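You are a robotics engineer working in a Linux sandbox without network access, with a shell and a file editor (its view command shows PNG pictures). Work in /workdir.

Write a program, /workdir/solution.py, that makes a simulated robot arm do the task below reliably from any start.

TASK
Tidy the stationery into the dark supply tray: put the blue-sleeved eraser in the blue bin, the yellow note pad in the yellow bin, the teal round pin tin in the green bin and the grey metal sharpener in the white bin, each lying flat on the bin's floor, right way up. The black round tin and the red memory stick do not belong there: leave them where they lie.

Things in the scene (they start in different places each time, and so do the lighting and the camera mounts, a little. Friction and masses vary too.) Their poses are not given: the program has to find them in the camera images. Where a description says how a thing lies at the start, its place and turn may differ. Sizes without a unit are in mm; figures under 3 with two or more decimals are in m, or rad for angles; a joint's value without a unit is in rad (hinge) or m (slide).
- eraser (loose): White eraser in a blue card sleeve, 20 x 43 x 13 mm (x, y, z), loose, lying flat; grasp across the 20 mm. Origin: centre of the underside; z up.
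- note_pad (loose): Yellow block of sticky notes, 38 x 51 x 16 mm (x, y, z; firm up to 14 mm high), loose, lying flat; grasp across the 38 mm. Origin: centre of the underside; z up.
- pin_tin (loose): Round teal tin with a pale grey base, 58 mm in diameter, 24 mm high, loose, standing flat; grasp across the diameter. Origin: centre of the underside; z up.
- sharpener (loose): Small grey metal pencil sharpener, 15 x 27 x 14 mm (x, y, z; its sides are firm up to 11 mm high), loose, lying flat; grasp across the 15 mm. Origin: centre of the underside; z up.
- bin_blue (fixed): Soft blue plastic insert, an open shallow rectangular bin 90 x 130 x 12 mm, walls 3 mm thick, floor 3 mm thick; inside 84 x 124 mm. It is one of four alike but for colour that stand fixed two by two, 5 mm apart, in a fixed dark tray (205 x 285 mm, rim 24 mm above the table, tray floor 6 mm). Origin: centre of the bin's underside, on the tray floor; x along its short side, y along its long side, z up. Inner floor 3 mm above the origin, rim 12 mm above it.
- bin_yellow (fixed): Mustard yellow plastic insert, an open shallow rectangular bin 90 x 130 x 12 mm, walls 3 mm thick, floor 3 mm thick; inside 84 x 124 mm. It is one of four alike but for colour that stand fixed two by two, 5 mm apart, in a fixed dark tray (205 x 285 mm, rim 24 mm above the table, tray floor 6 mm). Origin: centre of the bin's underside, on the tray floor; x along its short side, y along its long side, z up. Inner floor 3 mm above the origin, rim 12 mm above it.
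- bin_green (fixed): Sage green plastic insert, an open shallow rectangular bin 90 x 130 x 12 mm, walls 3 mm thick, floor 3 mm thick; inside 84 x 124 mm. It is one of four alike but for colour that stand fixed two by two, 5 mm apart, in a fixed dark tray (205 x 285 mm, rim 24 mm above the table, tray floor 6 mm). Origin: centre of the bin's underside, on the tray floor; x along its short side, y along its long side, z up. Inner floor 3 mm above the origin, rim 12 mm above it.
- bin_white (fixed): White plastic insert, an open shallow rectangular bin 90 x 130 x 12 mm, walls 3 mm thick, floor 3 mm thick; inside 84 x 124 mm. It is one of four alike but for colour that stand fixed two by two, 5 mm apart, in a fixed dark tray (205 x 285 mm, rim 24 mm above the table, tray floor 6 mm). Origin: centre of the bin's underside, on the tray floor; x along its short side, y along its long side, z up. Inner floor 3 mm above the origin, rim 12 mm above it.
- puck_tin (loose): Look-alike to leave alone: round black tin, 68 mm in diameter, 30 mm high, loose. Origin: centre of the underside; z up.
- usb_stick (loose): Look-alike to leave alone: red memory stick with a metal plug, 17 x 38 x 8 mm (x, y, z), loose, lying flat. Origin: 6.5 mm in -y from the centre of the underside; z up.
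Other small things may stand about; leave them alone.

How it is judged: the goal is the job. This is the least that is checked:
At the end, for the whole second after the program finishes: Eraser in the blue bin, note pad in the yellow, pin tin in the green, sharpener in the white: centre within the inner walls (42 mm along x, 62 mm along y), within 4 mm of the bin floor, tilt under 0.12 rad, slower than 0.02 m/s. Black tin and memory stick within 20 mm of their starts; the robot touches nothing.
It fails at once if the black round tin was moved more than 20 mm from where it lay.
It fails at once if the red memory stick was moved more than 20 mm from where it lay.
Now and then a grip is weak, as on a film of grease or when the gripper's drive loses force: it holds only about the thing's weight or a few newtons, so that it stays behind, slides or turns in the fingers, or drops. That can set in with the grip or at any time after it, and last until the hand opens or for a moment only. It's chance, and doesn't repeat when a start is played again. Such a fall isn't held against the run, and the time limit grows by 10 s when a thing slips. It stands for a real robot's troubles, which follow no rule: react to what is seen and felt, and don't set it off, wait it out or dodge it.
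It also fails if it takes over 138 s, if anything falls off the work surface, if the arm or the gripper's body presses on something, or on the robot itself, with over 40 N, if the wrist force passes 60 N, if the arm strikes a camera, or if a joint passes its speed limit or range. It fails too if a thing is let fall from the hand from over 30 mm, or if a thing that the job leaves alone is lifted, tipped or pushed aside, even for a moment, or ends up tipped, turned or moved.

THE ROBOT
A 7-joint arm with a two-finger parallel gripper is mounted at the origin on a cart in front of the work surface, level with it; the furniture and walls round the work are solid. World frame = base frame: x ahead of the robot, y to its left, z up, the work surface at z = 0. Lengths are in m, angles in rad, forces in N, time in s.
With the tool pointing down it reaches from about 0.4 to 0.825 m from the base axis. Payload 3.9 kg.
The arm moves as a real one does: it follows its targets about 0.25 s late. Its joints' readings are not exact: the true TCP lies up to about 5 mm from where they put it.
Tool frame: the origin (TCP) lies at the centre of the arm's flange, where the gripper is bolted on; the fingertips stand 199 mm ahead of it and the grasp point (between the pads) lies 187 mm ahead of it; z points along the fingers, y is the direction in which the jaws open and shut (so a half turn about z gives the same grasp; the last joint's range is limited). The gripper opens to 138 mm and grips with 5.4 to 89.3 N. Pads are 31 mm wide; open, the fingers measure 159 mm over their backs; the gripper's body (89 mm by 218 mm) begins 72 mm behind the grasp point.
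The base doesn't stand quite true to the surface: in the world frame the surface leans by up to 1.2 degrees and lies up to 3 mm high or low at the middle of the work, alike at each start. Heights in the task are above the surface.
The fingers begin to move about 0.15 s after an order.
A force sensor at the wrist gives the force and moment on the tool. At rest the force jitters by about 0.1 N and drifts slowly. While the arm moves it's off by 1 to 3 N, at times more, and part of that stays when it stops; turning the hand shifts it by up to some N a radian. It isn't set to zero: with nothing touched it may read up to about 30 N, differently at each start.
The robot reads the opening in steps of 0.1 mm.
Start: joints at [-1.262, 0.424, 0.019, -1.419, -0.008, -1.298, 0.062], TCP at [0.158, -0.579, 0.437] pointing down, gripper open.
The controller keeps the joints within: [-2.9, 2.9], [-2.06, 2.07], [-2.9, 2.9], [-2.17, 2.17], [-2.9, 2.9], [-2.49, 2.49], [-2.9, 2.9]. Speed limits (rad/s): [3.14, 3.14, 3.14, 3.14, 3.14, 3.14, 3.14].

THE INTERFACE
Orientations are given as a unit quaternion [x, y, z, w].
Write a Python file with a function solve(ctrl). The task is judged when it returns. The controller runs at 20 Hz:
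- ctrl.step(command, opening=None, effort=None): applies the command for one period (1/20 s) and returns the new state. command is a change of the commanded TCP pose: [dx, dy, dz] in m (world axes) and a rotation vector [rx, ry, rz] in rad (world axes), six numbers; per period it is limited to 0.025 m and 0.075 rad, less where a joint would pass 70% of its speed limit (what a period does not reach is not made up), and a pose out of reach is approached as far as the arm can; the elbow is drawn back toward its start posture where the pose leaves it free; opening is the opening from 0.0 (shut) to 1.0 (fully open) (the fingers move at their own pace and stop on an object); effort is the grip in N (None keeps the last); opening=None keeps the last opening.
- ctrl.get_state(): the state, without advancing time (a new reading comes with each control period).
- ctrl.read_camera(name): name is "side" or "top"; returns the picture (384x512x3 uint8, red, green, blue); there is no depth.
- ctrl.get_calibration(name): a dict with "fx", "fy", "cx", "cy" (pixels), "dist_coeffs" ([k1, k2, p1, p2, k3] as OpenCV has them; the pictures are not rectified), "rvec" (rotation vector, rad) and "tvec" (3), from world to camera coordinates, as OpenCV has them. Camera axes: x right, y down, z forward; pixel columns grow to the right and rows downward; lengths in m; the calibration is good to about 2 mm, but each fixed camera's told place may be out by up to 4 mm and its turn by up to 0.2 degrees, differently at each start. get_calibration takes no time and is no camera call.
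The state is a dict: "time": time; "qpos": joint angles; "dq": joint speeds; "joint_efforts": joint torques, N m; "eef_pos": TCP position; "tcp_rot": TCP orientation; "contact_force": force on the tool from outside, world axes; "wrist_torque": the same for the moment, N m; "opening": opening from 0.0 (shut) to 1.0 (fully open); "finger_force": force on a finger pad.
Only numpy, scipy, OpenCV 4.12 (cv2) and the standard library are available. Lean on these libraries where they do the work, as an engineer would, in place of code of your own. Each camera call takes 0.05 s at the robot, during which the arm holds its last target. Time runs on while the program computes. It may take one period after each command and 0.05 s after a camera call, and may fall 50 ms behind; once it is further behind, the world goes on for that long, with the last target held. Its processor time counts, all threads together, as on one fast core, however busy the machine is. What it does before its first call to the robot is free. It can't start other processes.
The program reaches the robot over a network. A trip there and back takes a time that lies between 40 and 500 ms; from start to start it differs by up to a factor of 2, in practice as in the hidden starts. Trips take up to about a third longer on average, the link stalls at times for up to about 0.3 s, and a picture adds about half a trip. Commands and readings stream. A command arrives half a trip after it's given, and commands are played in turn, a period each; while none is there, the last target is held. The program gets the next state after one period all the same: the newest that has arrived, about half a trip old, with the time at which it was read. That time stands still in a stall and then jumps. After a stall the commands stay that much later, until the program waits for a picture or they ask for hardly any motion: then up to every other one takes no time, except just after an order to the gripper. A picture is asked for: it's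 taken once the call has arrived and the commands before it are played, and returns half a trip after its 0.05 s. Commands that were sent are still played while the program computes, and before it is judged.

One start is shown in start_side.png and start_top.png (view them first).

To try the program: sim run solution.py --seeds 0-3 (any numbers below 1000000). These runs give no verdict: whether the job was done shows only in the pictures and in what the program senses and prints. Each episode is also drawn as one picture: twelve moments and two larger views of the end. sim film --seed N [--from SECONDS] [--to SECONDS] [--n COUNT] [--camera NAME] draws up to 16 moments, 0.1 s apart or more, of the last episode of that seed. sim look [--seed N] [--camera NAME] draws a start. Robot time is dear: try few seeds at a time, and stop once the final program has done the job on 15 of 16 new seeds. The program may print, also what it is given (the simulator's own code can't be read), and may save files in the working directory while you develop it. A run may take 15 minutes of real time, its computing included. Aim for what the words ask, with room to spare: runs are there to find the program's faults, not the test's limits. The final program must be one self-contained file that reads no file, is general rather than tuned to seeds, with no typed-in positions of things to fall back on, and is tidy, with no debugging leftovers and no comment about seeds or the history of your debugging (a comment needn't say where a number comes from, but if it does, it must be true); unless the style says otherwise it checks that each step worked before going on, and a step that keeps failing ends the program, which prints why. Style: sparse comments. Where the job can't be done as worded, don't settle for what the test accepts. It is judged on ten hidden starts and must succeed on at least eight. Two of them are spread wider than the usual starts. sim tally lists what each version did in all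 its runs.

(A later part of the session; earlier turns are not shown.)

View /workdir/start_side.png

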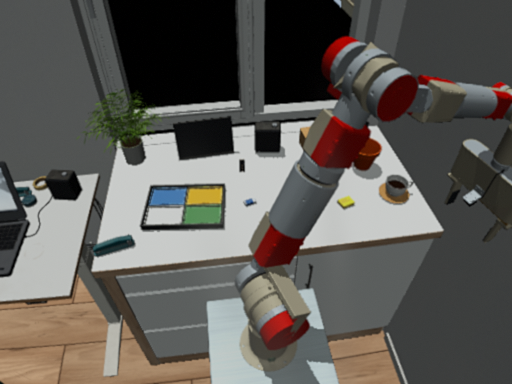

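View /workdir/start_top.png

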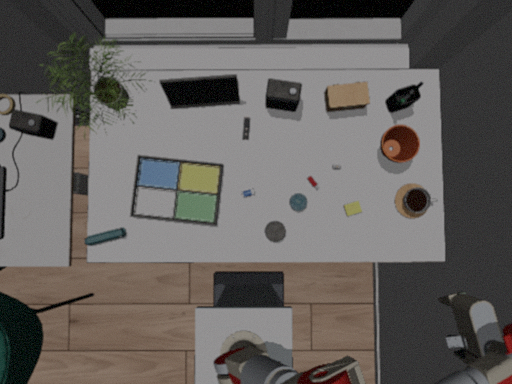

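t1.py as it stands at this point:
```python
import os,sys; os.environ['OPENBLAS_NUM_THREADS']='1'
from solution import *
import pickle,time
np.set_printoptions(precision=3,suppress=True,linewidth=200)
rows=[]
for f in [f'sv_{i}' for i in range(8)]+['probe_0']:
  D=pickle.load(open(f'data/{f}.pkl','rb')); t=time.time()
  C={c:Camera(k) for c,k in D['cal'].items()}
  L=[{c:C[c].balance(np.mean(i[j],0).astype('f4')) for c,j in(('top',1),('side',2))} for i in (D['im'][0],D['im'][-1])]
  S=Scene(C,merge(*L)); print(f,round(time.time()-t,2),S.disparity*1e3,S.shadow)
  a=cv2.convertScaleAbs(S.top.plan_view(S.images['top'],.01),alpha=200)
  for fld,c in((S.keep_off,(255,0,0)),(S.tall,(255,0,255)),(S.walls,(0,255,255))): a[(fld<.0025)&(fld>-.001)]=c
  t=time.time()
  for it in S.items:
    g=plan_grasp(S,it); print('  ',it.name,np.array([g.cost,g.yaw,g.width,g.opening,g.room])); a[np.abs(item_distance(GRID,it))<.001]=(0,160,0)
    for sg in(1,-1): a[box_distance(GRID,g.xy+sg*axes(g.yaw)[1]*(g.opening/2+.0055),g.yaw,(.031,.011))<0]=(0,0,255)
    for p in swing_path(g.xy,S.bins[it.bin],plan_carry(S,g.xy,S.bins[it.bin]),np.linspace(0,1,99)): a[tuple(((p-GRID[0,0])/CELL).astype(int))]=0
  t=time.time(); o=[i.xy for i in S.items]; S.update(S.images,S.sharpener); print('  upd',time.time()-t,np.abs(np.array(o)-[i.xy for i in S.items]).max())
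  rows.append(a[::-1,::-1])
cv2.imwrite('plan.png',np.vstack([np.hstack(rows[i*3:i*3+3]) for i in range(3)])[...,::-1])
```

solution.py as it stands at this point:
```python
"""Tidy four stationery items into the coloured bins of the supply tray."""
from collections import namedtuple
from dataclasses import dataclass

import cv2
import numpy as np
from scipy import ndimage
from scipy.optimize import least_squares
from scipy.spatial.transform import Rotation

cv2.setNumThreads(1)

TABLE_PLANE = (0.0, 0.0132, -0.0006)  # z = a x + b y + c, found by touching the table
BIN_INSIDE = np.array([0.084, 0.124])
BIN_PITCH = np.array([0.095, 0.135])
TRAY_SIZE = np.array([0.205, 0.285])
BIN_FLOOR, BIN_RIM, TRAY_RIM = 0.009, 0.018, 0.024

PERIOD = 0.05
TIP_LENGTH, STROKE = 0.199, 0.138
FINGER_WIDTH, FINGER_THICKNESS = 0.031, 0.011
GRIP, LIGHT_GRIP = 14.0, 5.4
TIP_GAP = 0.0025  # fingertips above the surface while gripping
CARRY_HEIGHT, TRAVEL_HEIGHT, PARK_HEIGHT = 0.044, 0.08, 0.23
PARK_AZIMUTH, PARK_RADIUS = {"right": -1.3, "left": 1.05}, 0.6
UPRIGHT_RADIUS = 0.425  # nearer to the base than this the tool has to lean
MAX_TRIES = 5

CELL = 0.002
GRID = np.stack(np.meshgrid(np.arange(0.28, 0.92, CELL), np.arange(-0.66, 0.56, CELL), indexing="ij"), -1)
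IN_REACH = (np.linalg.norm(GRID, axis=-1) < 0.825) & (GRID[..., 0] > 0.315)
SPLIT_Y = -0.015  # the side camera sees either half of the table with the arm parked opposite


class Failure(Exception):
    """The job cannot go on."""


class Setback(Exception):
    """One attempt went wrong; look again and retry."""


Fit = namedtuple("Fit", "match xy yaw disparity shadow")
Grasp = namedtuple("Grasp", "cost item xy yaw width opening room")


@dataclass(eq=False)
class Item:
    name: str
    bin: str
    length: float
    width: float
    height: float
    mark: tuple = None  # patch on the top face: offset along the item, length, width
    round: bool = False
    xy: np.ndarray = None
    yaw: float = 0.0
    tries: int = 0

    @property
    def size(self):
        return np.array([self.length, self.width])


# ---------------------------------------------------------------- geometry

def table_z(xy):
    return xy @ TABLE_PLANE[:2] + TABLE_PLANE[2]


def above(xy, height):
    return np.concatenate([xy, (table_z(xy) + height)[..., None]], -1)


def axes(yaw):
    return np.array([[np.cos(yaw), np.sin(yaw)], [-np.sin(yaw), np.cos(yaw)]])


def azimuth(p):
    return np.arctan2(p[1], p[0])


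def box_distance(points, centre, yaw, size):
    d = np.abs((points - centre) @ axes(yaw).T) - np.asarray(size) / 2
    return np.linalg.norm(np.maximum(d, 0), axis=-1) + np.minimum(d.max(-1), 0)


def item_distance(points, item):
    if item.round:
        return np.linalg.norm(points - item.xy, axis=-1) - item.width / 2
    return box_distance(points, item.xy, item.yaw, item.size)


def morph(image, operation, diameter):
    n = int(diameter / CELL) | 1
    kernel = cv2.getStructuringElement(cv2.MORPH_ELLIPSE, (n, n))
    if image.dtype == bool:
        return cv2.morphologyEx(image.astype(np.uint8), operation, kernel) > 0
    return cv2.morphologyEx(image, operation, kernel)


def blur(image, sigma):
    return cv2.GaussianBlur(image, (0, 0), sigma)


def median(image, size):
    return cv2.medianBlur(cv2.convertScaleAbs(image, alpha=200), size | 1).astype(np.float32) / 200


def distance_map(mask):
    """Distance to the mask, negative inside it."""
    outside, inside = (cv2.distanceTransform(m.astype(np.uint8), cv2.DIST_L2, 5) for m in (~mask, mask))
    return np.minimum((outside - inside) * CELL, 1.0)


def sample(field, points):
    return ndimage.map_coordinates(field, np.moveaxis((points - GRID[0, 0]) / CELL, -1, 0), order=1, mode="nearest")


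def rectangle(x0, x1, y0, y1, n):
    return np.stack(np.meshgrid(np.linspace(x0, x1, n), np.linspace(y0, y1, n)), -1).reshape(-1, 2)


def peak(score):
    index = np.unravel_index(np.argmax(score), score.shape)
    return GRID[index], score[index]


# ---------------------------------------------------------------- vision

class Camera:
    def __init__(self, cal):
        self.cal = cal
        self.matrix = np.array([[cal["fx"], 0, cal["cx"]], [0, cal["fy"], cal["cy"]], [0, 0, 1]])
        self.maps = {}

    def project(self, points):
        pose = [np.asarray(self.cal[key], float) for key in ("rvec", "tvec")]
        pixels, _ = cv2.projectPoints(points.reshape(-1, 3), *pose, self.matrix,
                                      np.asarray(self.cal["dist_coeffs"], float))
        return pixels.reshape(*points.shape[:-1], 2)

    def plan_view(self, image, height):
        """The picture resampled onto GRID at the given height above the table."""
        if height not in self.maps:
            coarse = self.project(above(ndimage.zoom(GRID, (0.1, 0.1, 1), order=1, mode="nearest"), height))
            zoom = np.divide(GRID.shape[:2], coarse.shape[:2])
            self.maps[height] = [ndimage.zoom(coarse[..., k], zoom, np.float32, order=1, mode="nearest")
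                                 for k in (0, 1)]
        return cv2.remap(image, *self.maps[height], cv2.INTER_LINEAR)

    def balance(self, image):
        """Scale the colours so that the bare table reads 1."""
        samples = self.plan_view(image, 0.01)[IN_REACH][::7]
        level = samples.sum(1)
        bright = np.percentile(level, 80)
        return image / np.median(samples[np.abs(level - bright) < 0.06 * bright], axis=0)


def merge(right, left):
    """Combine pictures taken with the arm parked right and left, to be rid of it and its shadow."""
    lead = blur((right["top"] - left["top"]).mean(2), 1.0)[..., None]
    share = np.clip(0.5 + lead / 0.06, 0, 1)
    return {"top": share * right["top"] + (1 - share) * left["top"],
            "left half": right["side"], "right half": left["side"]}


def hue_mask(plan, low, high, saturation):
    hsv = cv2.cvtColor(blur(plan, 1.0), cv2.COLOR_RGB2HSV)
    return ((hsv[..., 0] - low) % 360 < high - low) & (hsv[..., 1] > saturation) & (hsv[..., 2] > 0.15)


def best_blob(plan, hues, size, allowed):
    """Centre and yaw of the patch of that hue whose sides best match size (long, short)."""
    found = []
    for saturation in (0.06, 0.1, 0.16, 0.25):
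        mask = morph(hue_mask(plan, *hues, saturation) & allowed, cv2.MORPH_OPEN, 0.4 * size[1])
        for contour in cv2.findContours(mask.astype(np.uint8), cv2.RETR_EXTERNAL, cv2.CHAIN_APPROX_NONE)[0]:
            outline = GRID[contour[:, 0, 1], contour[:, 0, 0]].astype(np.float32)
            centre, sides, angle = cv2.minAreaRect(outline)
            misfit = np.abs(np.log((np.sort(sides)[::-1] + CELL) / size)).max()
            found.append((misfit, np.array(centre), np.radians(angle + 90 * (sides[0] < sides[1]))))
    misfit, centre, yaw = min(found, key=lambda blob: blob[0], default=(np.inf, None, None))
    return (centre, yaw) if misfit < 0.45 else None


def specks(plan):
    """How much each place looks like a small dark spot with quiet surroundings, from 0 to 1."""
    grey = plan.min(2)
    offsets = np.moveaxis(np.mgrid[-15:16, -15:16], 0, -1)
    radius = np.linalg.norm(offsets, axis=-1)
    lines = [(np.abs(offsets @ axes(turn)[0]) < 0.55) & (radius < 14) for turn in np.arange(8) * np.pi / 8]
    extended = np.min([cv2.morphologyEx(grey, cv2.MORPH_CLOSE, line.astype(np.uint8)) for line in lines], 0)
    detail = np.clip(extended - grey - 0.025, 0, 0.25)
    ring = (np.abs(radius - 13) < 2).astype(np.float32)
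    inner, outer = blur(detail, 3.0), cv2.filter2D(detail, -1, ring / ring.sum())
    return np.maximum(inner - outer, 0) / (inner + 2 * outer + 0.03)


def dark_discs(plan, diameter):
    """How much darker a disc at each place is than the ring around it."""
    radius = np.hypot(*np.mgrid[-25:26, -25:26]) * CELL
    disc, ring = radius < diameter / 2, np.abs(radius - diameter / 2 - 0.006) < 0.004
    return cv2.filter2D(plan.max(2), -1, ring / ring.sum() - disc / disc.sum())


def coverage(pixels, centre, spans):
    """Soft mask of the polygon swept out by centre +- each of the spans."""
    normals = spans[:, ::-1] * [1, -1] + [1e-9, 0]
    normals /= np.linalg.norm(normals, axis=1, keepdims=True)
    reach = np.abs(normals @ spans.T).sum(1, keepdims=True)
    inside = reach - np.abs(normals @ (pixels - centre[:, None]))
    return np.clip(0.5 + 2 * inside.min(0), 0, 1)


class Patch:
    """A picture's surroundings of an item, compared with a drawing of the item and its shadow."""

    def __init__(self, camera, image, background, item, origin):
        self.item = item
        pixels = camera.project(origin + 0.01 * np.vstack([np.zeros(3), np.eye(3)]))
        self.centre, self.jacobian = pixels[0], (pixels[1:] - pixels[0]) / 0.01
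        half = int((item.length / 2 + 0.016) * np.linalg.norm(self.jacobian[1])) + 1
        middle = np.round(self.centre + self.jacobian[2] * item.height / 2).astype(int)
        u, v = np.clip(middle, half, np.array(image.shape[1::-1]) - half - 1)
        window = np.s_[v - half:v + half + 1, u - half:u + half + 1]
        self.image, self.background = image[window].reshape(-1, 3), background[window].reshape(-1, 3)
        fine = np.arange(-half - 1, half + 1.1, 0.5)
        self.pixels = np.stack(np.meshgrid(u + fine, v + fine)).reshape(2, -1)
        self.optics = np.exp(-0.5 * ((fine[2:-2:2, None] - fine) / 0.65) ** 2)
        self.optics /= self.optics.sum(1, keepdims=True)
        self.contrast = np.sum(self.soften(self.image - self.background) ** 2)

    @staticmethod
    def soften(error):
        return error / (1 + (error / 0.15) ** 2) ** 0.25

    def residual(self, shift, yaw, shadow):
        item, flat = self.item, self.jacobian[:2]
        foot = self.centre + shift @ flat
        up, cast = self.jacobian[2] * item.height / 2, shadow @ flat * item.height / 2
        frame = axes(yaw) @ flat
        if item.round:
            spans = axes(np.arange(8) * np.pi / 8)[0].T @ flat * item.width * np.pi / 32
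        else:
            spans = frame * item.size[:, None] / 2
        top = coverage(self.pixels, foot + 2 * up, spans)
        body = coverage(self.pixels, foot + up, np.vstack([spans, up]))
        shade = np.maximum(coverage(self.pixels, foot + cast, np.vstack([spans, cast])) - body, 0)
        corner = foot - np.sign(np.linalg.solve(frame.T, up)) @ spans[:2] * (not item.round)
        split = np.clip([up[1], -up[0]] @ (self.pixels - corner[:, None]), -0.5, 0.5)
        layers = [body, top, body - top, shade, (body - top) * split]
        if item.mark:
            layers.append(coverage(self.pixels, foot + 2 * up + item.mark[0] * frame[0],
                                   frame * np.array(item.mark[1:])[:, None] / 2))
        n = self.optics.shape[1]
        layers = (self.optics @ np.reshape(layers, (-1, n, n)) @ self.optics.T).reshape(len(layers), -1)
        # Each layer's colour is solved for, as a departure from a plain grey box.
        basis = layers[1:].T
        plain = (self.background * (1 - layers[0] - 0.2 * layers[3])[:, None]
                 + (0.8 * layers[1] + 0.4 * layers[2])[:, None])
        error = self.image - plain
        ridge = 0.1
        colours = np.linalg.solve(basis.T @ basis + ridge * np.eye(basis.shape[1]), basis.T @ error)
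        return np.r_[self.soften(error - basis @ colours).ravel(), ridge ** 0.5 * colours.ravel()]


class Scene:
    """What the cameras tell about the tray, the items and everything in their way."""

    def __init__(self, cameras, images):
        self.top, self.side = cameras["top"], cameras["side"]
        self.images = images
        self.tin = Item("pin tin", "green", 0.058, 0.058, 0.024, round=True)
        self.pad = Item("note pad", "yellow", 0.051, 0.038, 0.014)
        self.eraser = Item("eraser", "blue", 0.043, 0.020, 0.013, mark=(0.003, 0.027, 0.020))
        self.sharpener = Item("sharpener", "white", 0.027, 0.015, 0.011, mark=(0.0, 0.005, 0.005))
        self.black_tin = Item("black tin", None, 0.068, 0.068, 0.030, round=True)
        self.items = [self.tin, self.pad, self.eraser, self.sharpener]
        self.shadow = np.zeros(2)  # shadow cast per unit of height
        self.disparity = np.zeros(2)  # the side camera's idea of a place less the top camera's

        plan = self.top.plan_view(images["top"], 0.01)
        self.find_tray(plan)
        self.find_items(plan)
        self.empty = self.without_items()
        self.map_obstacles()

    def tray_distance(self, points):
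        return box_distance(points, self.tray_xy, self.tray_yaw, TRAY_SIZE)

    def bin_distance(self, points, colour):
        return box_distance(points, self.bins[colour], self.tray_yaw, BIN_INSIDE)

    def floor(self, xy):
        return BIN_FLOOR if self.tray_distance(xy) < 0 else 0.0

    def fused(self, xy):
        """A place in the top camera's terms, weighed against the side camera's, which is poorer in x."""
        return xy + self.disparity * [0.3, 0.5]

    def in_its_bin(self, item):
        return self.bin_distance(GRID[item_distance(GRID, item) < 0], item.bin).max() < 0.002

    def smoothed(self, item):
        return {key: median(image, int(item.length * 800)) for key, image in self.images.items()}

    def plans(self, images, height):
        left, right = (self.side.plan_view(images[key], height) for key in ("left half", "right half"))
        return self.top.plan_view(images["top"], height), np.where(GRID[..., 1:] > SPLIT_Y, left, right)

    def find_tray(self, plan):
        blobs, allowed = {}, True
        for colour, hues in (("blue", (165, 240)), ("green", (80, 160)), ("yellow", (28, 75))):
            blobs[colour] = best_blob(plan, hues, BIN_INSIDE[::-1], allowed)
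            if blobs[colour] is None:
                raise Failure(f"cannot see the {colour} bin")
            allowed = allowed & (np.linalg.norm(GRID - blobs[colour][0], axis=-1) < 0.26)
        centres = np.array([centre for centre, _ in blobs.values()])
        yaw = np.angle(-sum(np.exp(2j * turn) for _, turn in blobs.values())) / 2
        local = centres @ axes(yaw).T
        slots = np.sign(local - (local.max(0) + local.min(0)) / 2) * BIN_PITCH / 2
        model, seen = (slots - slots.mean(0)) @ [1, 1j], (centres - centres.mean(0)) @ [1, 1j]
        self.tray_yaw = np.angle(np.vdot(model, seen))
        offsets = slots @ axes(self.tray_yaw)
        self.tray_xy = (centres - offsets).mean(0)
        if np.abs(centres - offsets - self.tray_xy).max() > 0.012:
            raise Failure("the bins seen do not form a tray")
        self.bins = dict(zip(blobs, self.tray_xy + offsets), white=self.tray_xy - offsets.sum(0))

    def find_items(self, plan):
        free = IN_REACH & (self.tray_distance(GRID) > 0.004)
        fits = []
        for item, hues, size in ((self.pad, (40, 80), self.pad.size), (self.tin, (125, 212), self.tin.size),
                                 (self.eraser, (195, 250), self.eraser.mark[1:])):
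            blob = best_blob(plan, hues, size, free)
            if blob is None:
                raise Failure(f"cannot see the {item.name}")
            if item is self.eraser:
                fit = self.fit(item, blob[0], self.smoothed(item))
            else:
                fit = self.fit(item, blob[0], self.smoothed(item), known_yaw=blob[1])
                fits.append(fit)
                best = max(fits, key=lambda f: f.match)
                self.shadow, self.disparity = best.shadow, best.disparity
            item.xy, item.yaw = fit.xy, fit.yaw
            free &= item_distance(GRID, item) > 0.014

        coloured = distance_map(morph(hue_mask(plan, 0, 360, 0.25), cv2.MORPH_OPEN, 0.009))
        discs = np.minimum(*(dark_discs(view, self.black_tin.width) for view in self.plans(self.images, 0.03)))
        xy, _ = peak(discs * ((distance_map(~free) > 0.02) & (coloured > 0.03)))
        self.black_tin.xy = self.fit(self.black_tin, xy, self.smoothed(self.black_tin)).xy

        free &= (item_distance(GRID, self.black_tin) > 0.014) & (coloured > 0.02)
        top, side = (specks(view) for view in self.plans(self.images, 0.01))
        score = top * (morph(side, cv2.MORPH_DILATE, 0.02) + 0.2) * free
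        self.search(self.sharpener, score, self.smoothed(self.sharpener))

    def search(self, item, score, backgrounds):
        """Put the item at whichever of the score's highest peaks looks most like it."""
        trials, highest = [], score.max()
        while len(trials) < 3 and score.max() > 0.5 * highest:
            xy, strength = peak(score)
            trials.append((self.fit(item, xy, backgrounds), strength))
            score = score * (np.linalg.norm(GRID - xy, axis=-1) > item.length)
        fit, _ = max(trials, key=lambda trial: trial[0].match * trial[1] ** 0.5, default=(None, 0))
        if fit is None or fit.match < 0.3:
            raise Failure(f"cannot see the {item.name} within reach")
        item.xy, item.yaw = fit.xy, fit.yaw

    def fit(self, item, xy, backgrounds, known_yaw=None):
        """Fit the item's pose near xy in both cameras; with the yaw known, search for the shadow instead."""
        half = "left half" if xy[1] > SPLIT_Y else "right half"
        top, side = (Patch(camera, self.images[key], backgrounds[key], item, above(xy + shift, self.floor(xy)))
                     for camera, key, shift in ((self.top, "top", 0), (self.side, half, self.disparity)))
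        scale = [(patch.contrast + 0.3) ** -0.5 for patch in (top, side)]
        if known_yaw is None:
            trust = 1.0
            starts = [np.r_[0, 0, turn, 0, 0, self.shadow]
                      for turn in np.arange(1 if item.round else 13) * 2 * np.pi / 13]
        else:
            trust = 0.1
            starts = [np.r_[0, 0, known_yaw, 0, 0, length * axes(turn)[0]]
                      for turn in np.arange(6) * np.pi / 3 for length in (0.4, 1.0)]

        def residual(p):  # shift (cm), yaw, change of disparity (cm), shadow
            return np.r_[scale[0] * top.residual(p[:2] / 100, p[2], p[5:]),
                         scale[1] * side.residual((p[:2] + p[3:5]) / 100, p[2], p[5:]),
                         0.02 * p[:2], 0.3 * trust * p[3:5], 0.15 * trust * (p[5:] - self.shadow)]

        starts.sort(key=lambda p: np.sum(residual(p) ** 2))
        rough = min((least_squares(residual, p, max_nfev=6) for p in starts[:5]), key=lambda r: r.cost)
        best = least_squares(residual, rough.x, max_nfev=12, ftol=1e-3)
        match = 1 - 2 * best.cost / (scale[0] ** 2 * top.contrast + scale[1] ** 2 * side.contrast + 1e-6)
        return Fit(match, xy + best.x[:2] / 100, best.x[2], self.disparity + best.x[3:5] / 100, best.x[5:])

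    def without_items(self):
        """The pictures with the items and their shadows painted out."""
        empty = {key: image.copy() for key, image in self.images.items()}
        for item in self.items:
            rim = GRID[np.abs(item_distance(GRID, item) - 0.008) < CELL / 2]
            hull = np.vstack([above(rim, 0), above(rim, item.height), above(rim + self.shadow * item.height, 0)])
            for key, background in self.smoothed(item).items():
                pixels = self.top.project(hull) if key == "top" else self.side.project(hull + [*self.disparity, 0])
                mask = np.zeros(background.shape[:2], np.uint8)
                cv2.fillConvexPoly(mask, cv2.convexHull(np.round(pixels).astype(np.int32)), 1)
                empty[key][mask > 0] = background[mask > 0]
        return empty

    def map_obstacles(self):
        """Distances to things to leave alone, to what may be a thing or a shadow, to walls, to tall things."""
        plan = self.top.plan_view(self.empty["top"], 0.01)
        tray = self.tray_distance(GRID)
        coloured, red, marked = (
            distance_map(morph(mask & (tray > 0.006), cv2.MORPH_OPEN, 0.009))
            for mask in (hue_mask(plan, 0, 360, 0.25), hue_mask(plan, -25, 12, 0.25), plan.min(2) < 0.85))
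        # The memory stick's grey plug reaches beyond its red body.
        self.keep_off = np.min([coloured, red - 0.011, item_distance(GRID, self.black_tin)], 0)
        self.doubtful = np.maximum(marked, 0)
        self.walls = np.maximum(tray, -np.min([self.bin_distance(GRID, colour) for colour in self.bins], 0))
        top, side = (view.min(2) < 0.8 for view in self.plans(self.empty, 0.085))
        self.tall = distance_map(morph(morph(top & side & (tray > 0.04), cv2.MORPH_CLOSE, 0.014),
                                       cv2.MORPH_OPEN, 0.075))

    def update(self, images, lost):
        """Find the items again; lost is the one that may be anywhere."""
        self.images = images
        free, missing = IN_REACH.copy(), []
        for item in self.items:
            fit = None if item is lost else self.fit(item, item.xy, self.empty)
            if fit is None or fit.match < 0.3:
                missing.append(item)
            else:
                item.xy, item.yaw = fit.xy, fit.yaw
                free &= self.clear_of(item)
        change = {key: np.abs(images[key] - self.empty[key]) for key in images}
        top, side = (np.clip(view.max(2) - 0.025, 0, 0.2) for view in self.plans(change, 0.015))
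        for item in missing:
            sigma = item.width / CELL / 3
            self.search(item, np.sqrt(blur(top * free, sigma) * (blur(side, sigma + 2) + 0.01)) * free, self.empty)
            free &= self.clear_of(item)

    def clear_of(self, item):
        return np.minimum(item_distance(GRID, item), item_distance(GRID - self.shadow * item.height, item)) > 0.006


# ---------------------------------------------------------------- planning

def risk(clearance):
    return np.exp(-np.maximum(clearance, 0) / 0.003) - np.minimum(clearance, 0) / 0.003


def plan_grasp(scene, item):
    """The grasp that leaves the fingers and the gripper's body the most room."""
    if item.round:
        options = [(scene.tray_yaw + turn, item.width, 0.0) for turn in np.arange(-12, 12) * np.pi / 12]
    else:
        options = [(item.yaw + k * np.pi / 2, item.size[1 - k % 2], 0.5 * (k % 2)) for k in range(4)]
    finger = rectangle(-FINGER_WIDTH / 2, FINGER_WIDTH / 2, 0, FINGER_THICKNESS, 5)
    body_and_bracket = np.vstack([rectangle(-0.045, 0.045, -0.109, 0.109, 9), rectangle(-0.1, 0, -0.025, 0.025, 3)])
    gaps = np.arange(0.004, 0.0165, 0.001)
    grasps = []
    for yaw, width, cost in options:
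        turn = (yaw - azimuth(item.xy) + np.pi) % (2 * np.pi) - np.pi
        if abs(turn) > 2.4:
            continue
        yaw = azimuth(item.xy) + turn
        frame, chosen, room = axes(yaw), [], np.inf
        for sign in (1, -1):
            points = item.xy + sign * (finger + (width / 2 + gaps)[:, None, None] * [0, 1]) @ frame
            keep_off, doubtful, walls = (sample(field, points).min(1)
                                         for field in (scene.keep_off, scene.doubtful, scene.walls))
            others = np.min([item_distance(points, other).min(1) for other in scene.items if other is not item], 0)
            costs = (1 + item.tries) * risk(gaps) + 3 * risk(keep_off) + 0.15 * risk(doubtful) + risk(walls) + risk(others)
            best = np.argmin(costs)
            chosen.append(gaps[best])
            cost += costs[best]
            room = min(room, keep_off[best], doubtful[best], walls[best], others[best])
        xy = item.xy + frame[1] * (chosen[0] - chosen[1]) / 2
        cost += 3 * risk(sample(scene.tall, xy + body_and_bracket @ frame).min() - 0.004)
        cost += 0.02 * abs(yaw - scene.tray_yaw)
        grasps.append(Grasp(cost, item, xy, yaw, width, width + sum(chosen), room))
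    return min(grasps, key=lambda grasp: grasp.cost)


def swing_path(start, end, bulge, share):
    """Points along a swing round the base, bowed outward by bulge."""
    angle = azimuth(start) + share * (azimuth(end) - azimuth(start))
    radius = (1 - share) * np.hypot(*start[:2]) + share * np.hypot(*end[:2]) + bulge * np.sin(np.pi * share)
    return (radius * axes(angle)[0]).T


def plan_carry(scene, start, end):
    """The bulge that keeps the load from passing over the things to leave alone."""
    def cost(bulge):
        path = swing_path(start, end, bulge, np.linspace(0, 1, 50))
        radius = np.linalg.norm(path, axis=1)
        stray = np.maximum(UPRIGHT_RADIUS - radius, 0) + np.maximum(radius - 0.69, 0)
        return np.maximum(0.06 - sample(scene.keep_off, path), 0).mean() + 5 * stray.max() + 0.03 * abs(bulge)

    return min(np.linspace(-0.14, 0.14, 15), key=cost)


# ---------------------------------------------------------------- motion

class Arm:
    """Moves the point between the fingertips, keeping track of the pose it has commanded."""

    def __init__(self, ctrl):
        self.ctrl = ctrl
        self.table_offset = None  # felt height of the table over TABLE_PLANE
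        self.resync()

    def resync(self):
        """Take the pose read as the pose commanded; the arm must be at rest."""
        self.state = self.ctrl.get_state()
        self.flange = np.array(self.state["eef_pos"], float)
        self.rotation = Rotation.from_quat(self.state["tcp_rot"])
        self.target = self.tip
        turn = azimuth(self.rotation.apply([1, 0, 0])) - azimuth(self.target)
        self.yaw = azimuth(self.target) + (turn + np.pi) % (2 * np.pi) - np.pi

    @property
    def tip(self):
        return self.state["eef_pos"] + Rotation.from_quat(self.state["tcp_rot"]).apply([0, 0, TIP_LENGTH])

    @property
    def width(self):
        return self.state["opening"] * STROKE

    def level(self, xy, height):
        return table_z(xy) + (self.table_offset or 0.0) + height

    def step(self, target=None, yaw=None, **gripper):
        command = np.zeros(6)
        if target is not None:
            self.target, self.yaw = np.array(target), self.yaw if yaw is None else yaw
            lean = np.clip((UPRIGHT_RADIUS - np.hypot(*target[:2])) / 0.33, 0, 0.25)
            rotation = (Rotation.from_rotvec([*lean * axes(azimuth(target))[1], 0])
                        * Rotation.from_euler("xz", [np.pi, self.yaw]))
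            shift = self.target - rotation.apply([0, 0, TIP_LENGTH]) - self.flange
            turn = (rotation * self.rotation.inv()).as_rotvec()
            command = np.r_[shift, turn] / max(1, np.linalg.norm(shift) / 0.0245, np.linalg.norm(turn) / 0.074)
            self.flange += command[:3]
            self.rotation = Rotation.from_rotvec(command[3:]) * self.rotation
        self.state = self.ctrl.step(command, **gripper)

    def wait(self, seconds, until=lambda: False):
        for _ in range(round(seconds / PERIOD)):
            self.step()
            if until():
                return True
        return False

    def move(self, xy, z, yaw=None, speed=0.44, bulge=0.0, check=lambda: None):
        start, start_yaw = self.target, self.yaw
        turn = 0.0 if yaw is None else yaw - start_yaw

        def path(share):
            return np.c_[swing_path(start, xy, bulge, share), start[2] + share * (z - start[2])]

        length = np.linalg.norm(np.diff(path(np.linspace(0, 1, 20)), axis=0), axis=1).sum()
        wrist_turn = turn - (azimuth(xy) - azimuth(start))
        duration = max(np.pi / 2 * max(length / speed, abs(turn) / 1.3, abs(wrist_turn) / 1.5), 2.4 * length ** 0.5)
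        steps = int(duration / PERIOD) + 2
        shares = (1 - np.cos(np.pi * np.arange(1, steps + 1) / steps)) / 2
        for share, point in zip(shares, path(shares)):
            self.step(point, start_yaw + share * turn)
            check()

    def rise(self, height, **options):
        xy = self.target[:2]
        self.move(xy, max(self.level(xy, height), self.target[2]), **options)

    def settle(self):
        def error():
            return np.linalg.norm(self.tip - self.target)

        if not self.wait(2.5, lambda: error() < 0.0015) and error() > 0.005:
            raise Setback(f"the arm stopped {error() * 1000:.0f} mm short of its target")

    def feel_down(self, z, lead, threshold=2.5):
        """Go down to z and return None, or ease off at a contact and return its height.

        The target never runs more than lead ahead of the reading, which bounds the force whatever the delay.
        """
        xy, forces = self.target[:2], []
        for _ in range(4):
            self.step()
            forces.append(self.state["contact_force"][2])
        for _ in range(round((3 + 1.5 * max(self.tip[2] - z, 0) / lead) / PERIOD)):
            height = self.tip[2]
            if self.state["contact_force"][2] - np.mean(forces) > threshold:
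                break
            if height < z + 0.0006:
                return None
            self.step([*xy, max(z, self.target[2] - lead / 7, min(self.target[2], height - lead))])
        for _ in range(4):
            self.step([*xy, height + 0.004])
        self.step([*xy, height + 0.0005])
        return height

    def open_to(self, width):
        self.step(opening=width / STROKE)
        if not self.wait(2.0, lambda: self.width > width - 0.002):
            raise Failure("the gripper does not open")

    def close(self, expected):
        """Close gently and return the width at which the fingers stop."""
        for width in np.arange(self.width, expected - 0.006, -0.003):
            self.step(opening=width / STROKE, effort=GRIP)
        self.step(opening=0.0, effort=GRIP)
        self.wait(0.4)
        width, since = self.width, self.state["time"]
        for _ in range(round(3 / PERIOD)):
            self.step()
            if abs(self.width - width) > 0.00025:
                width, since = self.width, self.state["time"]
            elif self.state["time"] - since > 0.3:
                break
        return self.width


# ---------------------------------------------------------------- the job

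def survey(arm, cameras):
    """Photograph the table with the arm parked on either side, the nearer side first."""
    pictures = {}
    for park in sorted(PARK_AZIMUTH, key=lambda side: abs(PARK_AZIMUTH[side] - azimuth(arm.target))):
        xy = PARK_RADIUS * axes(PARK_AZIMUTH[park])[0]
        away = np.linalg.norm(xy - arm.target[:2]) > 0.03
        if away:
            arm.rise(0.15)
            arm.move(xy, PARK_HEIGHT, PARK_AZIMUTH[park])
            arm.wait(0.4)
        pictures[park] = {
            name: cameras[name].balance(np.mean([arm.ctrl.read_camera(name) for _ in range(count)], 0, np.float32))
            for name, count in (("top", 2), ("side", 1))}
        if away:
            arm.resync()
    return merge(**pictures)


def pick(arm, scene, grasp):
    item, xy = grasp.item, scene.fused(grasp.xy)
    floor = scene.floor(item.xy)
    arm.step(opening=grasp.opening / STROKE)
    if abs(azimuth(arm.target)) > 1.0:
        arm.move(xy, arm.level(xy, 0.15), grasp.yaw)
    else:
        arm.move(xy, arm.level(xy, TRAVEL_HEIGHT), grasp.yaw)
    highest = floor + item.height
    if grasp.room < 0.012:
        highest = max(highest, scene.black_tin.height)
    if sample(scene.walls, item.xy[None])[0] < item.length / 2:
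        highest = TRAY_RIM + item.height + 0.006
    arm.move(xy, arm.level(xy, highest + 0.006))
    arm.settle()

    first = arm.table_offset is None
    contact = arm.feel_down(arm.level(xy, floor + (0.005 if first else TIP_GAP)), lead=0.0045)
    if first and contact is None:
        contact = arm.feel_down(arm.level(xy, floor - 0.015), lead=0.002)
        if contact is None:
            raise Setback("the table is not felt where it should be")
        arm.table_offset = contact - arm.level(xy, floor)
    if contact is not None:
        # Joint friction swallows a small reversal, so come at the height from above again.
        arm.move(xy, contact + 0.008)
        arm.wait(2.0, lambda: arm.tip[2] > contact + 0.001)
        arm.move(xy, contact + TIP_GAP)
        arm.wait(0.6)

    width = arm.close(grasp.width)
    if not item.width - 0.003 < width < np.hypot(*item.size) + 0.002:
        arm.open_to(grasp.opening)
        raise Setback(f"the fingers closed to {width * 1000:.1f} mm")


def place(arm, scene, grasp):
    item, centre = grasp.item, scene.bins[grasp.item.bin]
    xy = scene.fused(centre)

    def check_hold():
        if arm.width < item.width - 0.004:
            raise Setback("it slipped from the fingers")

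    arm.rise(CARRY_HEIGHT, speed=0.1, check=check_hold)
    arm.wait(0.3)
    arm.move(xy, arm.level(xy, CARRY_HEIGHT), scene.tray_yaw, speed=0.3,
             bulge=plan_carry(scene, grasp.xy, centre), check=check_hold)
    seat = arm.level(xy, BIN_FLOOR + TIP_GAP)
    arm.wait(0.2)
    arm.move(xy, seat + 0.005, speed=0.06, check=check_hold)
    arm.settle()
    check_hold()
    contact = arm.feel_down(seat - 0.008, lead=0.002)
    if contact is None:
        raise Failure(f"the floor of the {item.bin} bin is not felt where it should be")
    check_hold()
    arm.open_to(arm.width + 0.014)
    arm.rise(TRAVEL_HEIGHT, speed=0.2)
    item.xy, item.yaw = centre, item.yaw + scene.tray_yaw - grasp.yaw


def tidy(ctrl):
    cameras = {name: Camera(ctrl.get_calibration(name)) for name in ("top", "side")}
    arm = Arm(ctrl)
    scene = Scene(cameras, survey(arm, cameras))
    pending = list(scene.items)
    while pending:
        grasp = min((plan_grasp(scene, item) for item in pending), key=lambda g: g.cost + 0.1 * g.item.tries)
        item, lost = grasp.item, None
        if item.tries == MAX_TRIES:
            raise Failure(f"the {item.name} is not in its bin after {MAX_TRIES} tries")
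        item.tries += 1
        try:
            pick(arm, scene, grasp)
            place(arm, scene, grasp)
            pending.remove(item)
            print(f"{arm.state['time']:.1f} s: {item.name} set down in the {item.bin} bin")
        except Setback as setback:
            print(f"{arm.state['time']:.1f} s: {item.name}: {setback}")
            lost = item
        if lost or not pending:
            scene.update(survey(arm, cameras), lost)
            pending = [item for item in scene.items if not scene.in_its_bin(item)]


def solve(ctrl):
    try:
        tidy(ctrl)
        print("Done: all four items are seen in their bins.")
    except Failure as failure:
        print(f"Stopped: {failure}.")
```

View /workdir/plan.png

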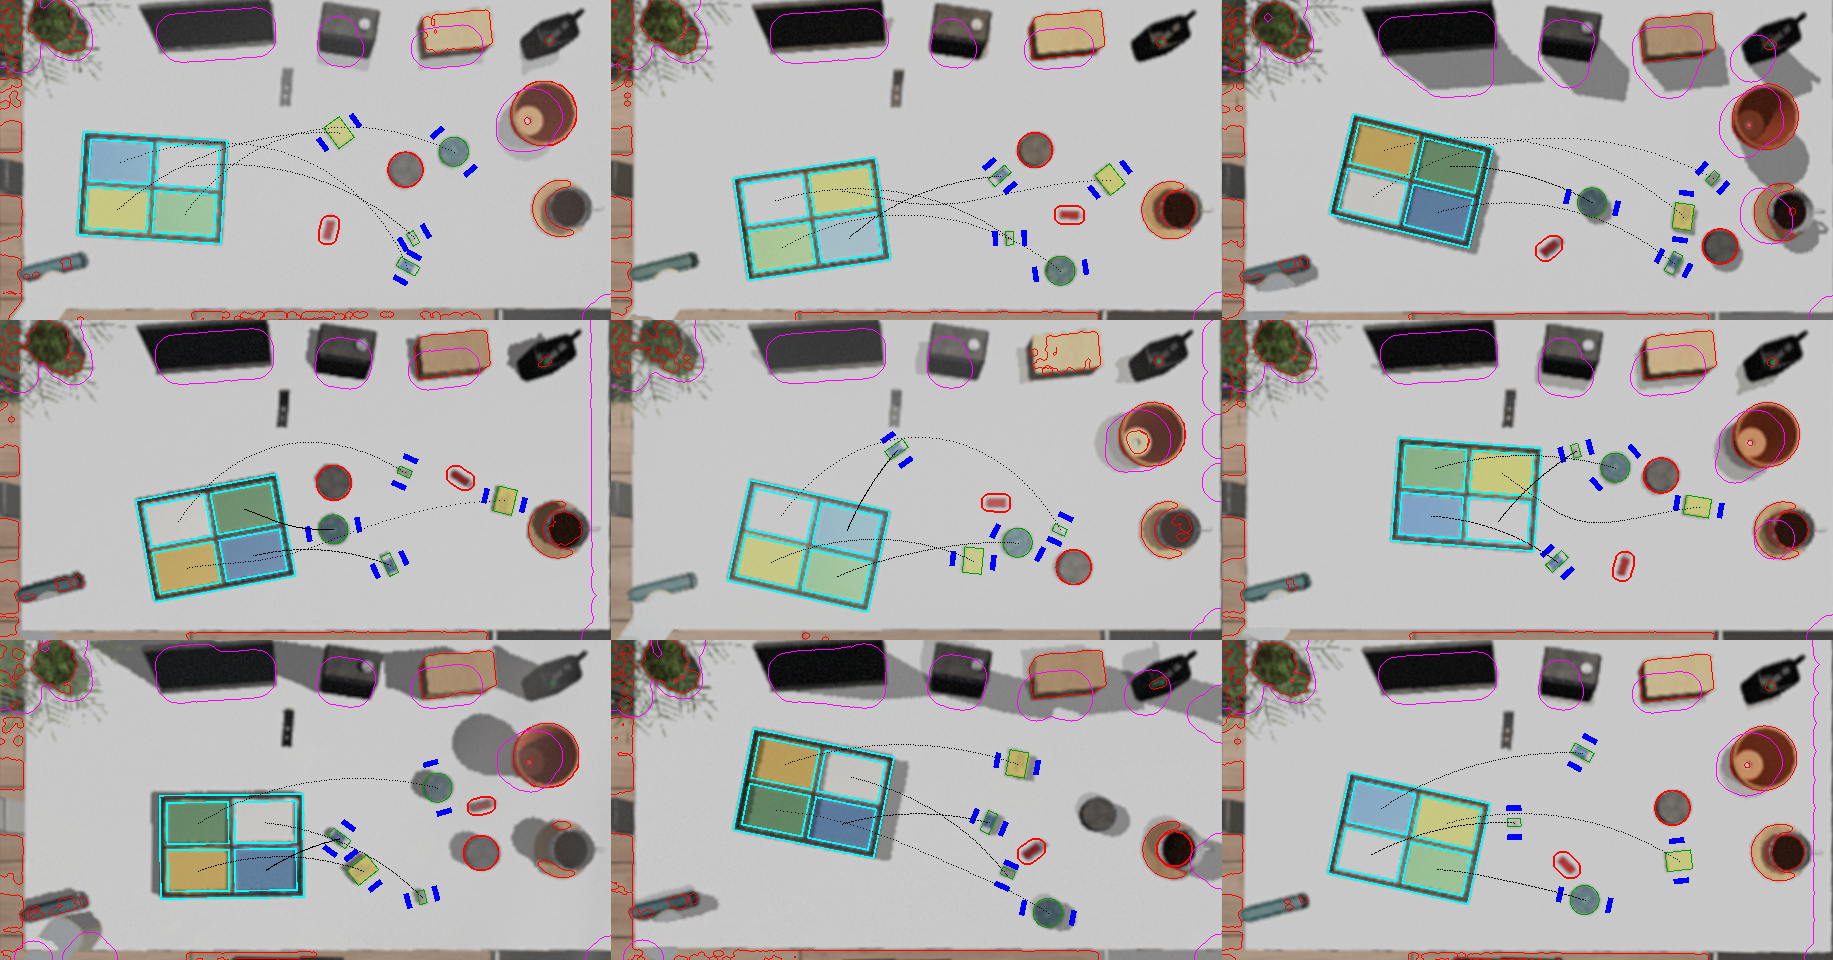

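```bash
cd /workdir; python3 - <<'E'
s=open('solution.py').read()
def rep(a,b):
    global s
    assert a in s,a
    s=s.replace(a,b)
rep("    grey = plan.min(2)\n","    grey = morph(plan.min(2), cv2.MORPH_OPEN, 0.014)\n")
rep("def best_blob(",'''def coloured_things(plan, allowed):
    """Distance to the hulls of strongly coloured things."""
    mask = morph(hue_mask(plan, 0, 360, 0.22) & allowed, cv2.MORPH_OPEN, 0.009).astype(np.uint8)
    for contour in cv2.findContours(mask, cv2.RETR_EXTERNAL, cv2.CHAIN_APPROX_SIMPLE)[0]:
        cv2.fillConvexPoly(mask, cv2.convexHull(contour), 1)
    return distance_map(mask > 0)


def best_blob(''')
rep("coloured = distance_map(morph(hue_mask(plan, 0, 360, 0.25), cv2.MORPH_OPEN, 0.009))","coloured = coloured_things(plan, self.tray_distance(GRID) > 0.006)")
rep('''        coloured, red, marked = (
            distance_map(morph(mask & (tray > 0.006), cv2.MORPH_OPEN, 0.009))
            for mask in (hue_mask(plan, 0, 360, 0.25), hue_mask(plan, -25, 12, 0.25), plan.min(2) < 0.85))
''','''        coloured = coloured_things(plan, tray > 0.006)
        red, marked = (distance_map(morph(mask & (tray > 0.006), cv2.MORPH_OPEN, 0.009))
                       for mask in (hue_mask(plan, -25, 12, 0.2), plan.min(2) < 0.85))
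''')
rep("view.min(2) < 0.8 for view in self.plans(self.empty, 0.085))","view.min(2) < 0.65 for view in self.plans(self.empty, 0.1))")
rep('''distance_map(morph(morph(top & side & (tray > 0.04), cv2.MORPH_CLOSE, 0.014),
                                       cv2.MORPH_OPEN, 0.075))''','''distance_map(morph(morph(top, cv2.MORPH_CLOSE, 0.014) & side & (tray > 0.04), cv2.MORPH_OPEN, 0.08))''')
rep("morph(morph(top, cv2.MORPH_CLOSE, 0.014) & side & (tray > 0.04)","morph((top | (coloured < 0)) & side & (tray > 0.04)")
open('solution.py','w').write(s)
E
python3 t1.py | grep -v upd; python3 t2.py
cat > devtail.py <<'E'


import pickle as _p, glob as _g, time as _t
_solve=solve
def solve(ctrl):
    np.set_printoptions(precision=4,suppress=True,linewidth=200)
    D={'cal':{c:ctrl.get_calibration(c) for c in('top','side')},'log':[],'sv':[]}
    G=globals()
    def wrap(o,n,f):
        old=G[n] if o is None else getattr(o,n)
        def new(*a,**k):
            r=old(*a,**k); f(r,*a,**k); return r
        G.__setitem__(n,new) if o is None else setattr(o,n,new)
    wrap(Arm,'step',lambda r,a,*x,**k:D['log'].append((a.target,a.state)))
    wrap(None,'survey',lambda r,*a:D['sv'].append(r))
    wrap(Arm,'close',lambda r,a,*e:print(f"   {a.state['time']:.1f} closed {r*1e3:.1f} F {a.state['finger_force']:.1f} at {a.target[:2]} yaw {a.yaw:.2f}"))
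    wrap(Arm,'feel_down',lambda r,a,*x,**k:r is not None and print(f"   {a.state['time']:.1f} contact {(r-a.level(a.target[:2],0))*1e3:.1f}"))
    wrap(Scene,'update',lambda r,s,*a:print('   seen',[(i.name,((i.xy-s.bins[i.bin])*1e3).round(),round(float((i.yaw-s.tray_yaw+np.pi/2)%np.pi-np.pi/2),2)) for i in s.items]))
    try: _solve(ctrl)
    finally:
        n='data/run_%d.pkl'%int(abs(D['cal']['top']['tvec'][0])*1e8%1e5); _p.dump(D,open(n,'wb')); print(n)
E
cat solution.py devtail.py > dev.py; sim run dev.py --seeds 0-1
```

View /workdir/plan.png

```text
sv_0 2.03 [0.31  2.681] [-0.172  0.069]
   pin tin [ 0.019 -0.325  0.058  0.09   0.019]
   note pad [0.024 0.631 0.038 0.07  0.085]
   eraser [0.096 1.07  0.02  0.046 0.01 ]
   sharpener [0.066 0.525 0.015 0.042 0.011]
sv_1 1.94 [ 1.003 -6.31 ] [-0.229 -0.019]
   pin tin [0.01  0.146 0.058 0.09  0.056]
   note pad [0.02  0.668 0.038 0.07  0.033]
   eraser [ 0.03  -0.855  0.02   0.052  0.037]
   sharpener [0.012 0.02  0.015 0.047 0.054]
sv_2 1.93 [10.899  3.341] [-0.66  -0.573]
   pin tin [ 0.01  -0.236  0.058  0.09   0.066]
   note pad [ 0.032 -0.141  0.038  0.068  0.013]
   eraser [ 0.015 -0.483  0.02   0.052  0.027]
   sharpener [ 0.069 -0.729  0.015  0.047  0.047]
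sv_3 1.94 [-0.317 -1.53 ] [0.144 0.196]
   pin tin [0.01  0.185 0.058 0.09  0.036]
   note pad [ 0.042 -0.241  0.038  0.067  0.012]
   eraser [0.015 0.431 0.02  0.052 0.073]
   sharpener [0.029 1.155 0.015 0.047 0.062]
sv_4 1.86 [-4.432 -0.627] [0.053 0.187]
   pin tin [ 0.017 -0.477  0.058  0.09   0.022]
   note pad [ 0.013 -0.105  0.038  0.07   0.02 ]
   eraser [ 0.038 -0.955  0.02   0.05   0.008]
   sharpener [0.076 1.117 0.015 0.044 0.011]
sv_5 2.11 [2.328 1.647] [-0.218  0.053]
   pin tin [0.027 0.712 0.058 0.09  0.022]
   note pad [0.077 1.4   0.038 0.07  0.03 ]
   eraser [ 0.043 -0.833  0.02   0.049  0.014]
   sharpener [0.017 0.27  0.015 0.047 0.021]
sv_6 1.88 [5.094 3.318] [0.376 0.885]
   pin tin [ 0.036 -1.297  0.058  0.09   0.032]
   note pad [ 0.053 -0.903  0.038  0.067  0.012]
   eraser [0.028 0.944 0.02  0.052 0.035]
   sharpener [0.015 0.262 0.015 0.047 0.062]
sv_7 1.86 [-6.388  3.961] [-0.433 -1.359]
   pin tin [ 0.01  -0.2    0.058  0.09   0.045]
   note pad [ 0.01  -0.182  0.038  0.07   0.082]
   eraser [ 0.014 -0.415  0.02   0.052  0.041]
   sharpener [0.482 1.161 0.015 0.036 0.007]
probe_0 1.98 [ 0.683 -0.356] [-0.14   0.054]
   pin tin [ 0.014 -0.218  0.058  0.09   0.019]
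   note pad [ 0.035 -1.455  0.038  0.07   0.026]
   eraser [0.035 1.07  0.02  0.052 0.056]
   sharpener [ 0.036 -1.541  0.015  0.047  0.033]
0 [ 0.6  -0.25] 0.8637253 [ 0.75 -0.02] 0.7107457
4 [ 0.55 -0.03] 0.71398735 [ 0.57 -0.32] 0.58829445
5 [ 0.5  -0.14] 0.7520243 [0.4  0.39] 0.6537697
6 [ 0.44 -0.26] 0.73823255 [0.4  0.39] 0.63107884
7 [ 0.55 -0.04] 0.78445756 [ 0.75 -0.02] 0.66715926
8 [ 0.44 -0.23] 0.8237608 [0.4  0.39] 0.75260526
12 [ 0.36 -0.39] 0.81567407 [ 0.76 -0.02] 0.7037466
14 [ 0.61 -0.26] 0.86114365 [ 0.75 -0.02] 0.73419493
15 [ 0.5  -0.33] 0.7427798 [ 0.76 -0.02] 0.71003366
19 [ 0.58 -0.33] 0.8587372 [ 0.77 -0.02] 0.69651604
22 [ 0.38 -0.45] 0.8328425 [ 0.76 -0.02] 0.7677767
26 [ 0.35 -0.32] 0.81963515 [ 0.76 -0.02] 0.7865592
31 [ 0.56 -0.3 ] 0.79861075 [ 0.76 -0.02] 0.6871314
32 [ 0.55 -0.18] 0.7916504 [ 0.59 -0.33] 0.63524204
37 [ 0.52 -0.33] 0.84669125 [ 0.75 -0.02] 0.6883591
38 [ 0.45 -0.11] 0.7905365 [0.4  0.39] 0.6635085
39 [ 0.63 -0.24] 0.801916 [ 0.76 -0.02] 0.72822833
40 [ 0.61 -0.19] 0.8413048 [ 0.76 -0.02] 0.7446234
43 [ 0.48 -0.21] 0.83520806 [ 0.76 -0.02] 0.739777
45 [ 0.48 -0.2 ] 0.88323134 [ 0.76 -0.01] 0.77854794
47 [ 0.56 -0.13] 0.82633907 [ 0.76 -0.02] 0.6939314
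50 [ 0.46 -0.39] 0.8642764 [ 0.76 -0.02] 0.7347127
51 [ 0.63 -0.26] 0.8303261 [ 0.75 -0.01] 0.7630868
54 [ 0.55 -0.16] 0.7815699 [0.4  0.39] 0.66446024
55 [ 0.55 -0.11] 0.8232695 [ 0.75 -0.02] 0.67964125
59 [ 0.41 -0.43] 0.82568544 [ 0.76 -0.02] 0.70543414
61 [ 0.56 -0.42] 0.82085717 [ 0.76 -0.02] 0.82063055
66 [ 0.51 -0.15] 0.8016708 [ 0.75 -0.02] 0.73077893
80 [ 0.63 -0.3 ] 0.8508446 [ 0.76 -0.02] 0.7312997
81 [ 0.41 -0.32] 0.8468101 [ 0.77 -0.02] 0.6849274
84 [ 0.52 -0.03] 0.84658074 [ 0.77 -0.02] 0.7308441
87 [ 0.59 -0.36] 0.87251914 [ 0.76 -0.02] 0.73853946
92 [ 0.51 -0.25] 0.8583927 [ 0.76 -0.02] 0.7181798
95 [ 0.76 -0.02] 0.79565364 [ 0.69 -0.11] 0.76719654
98 [ 0.44 -0.16] 0.71974707 [ 0.75 -0.02] 0.7188534
blue [180.83   0.17   0.54   0.45] [210.54   0.33   0.9    0.58] [213.08   0.42   1.     0.72]
green [94.65  0.15  0.65  0.42] [118.01   0.22   0.8    0.58] [140.54   0.28   1.     0.71]
yellow [40.6   0.28  0.88  0.43] [49.91  0.41  0.99  0.58] [60.88  0.53  1.04  0.72]
white [9.21 0.   0.93 0.42] [82.35  0.    1.    0.59] [355.59   0.04   1.07   0.71]
tin [160.5    0.07   0.46   0.42   0.35  -0.46] [187.2    0.2    0.6    0.59   0.51  -0.25] [197.57   0.31   0.77   0.72   0.71  -0.02]
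pad [47.48  0.29  0.83  0.44  0.34 -0.46] [52.94  0.39  0.98  0.59  0.52 -0.24] [60.39  0.45  1.    0.72  0.68 -0.02]
er [212.11   0.16   0.5    0.42   0.33  -0.47] [215.66   0.35   0.75   0.59   0.51  -0.26] [218.82   0.45   0.92   0.72   0.7   -0.01]
seed 0: ran (118.0 s, 3.23 s of it while the program computed)
  peaks (forces smoothed over 0.04 s; joint_speed as a share of its limit): {'wrist_N': 7.93, 'joint_speed': 0.45}
  printed:
       19.4 contact 0.2
       22.4 closed 57.4 F 14.0 at [ 0.5195 -0.2706] yaw -0.25
       30.6 contact 11.9
    31.8 s: pin tin set down in the green bin
       39.7 closed 38.1 F 14.0 at [ 0.446  -0.2062] yaw -1.20
       48.0 contact 11.4
    49.3 s: note pad set down in the yellow bin
       57.4 closed 14.8 F 14.0 at [ 0.6006 -0.2442] yaw 1.19
       64.5 contact 11.9
    65.6 s: sharpener set down in the white bin
       73.5 closed 43.2 F 0.4 at [ 0.5252 -0.4373] yaw 0.05
    74.6 s: eraser: it slipped from the fingers
       seen [('pin tin', array([ 4., -3.]), -1.55), ('note pad', array([ 4., -3.]), -0.01), ('eraser', array([  62., -652.]), -1.32), ('sharpener', array([ 0., -1.]), 0.13)]
       96.3 closed 42.9 F 14.0 at [ 0.524  -0.4323] yaw 0.01
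       104.5 contact 11.1
    105.7 s: eraser set down in the blue bin
       seen [('pin tin', array([ 4., -3.]), -0.69), ('note pad', array([ 4., -3.]), -0.01), ('eraser', array([ 4., -2.]), -1.54), ('sharpener', array([ 1., -1.]), 0.14)]
    Done: all four items are seen in their bins.
    data/run_68863.pkl
seed 1: ran (93.7 s, 2.39 s of it while the program computed)
  peaks (forces smoothed over 0.04 s; joint_speed as a share of its limit): {'wrist_N': 10.28, 'joint_speed': 0.36}
  printed:
       17.9 contact 0.2
       20.9 closed 57.4 F 14.0 at [ 0.6433 -0.0332] yaw 0.22
       27.3 contact 11.8
    28.4 s: pin tin set down in the green bin
       35.6 closed 38.1 F 14.0 at [ 0.4722 -0.2164] yaw -0.97
       43.9 contact 8.9
    45.2 s: note pad set down in the yellow bin
       52.8 closed 19.0 F 14.0 at [ 0.5353 -0.1626] yaw -0.98
       60.0 contact 10.1
    61.4 s: eraser set down in the blue bin
       71.6 closed 14.8 F 14.0 at [ 0.4914 -0.455 ] yaw 0.97
       80.8 contact 11.8
    81.9 s: sharpener set down in the white bin
       seen [('pin tin', array([ 3., -0.]), -1.44), ('note pad', array([ 1., -1.]), 0.01), ('eraser', array([-0., -2.]), 0.01), ('sharpener', array([-1., -4.]), -0.0)]
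    Done: all four items are seen in their bins.
    data/run_57202.pkl
seed 0 drawn, picture: /workdir/pics/film_12_0.png
seed 1 drawn, picture: /workdir/pics/film_12_1.png
2 run
```

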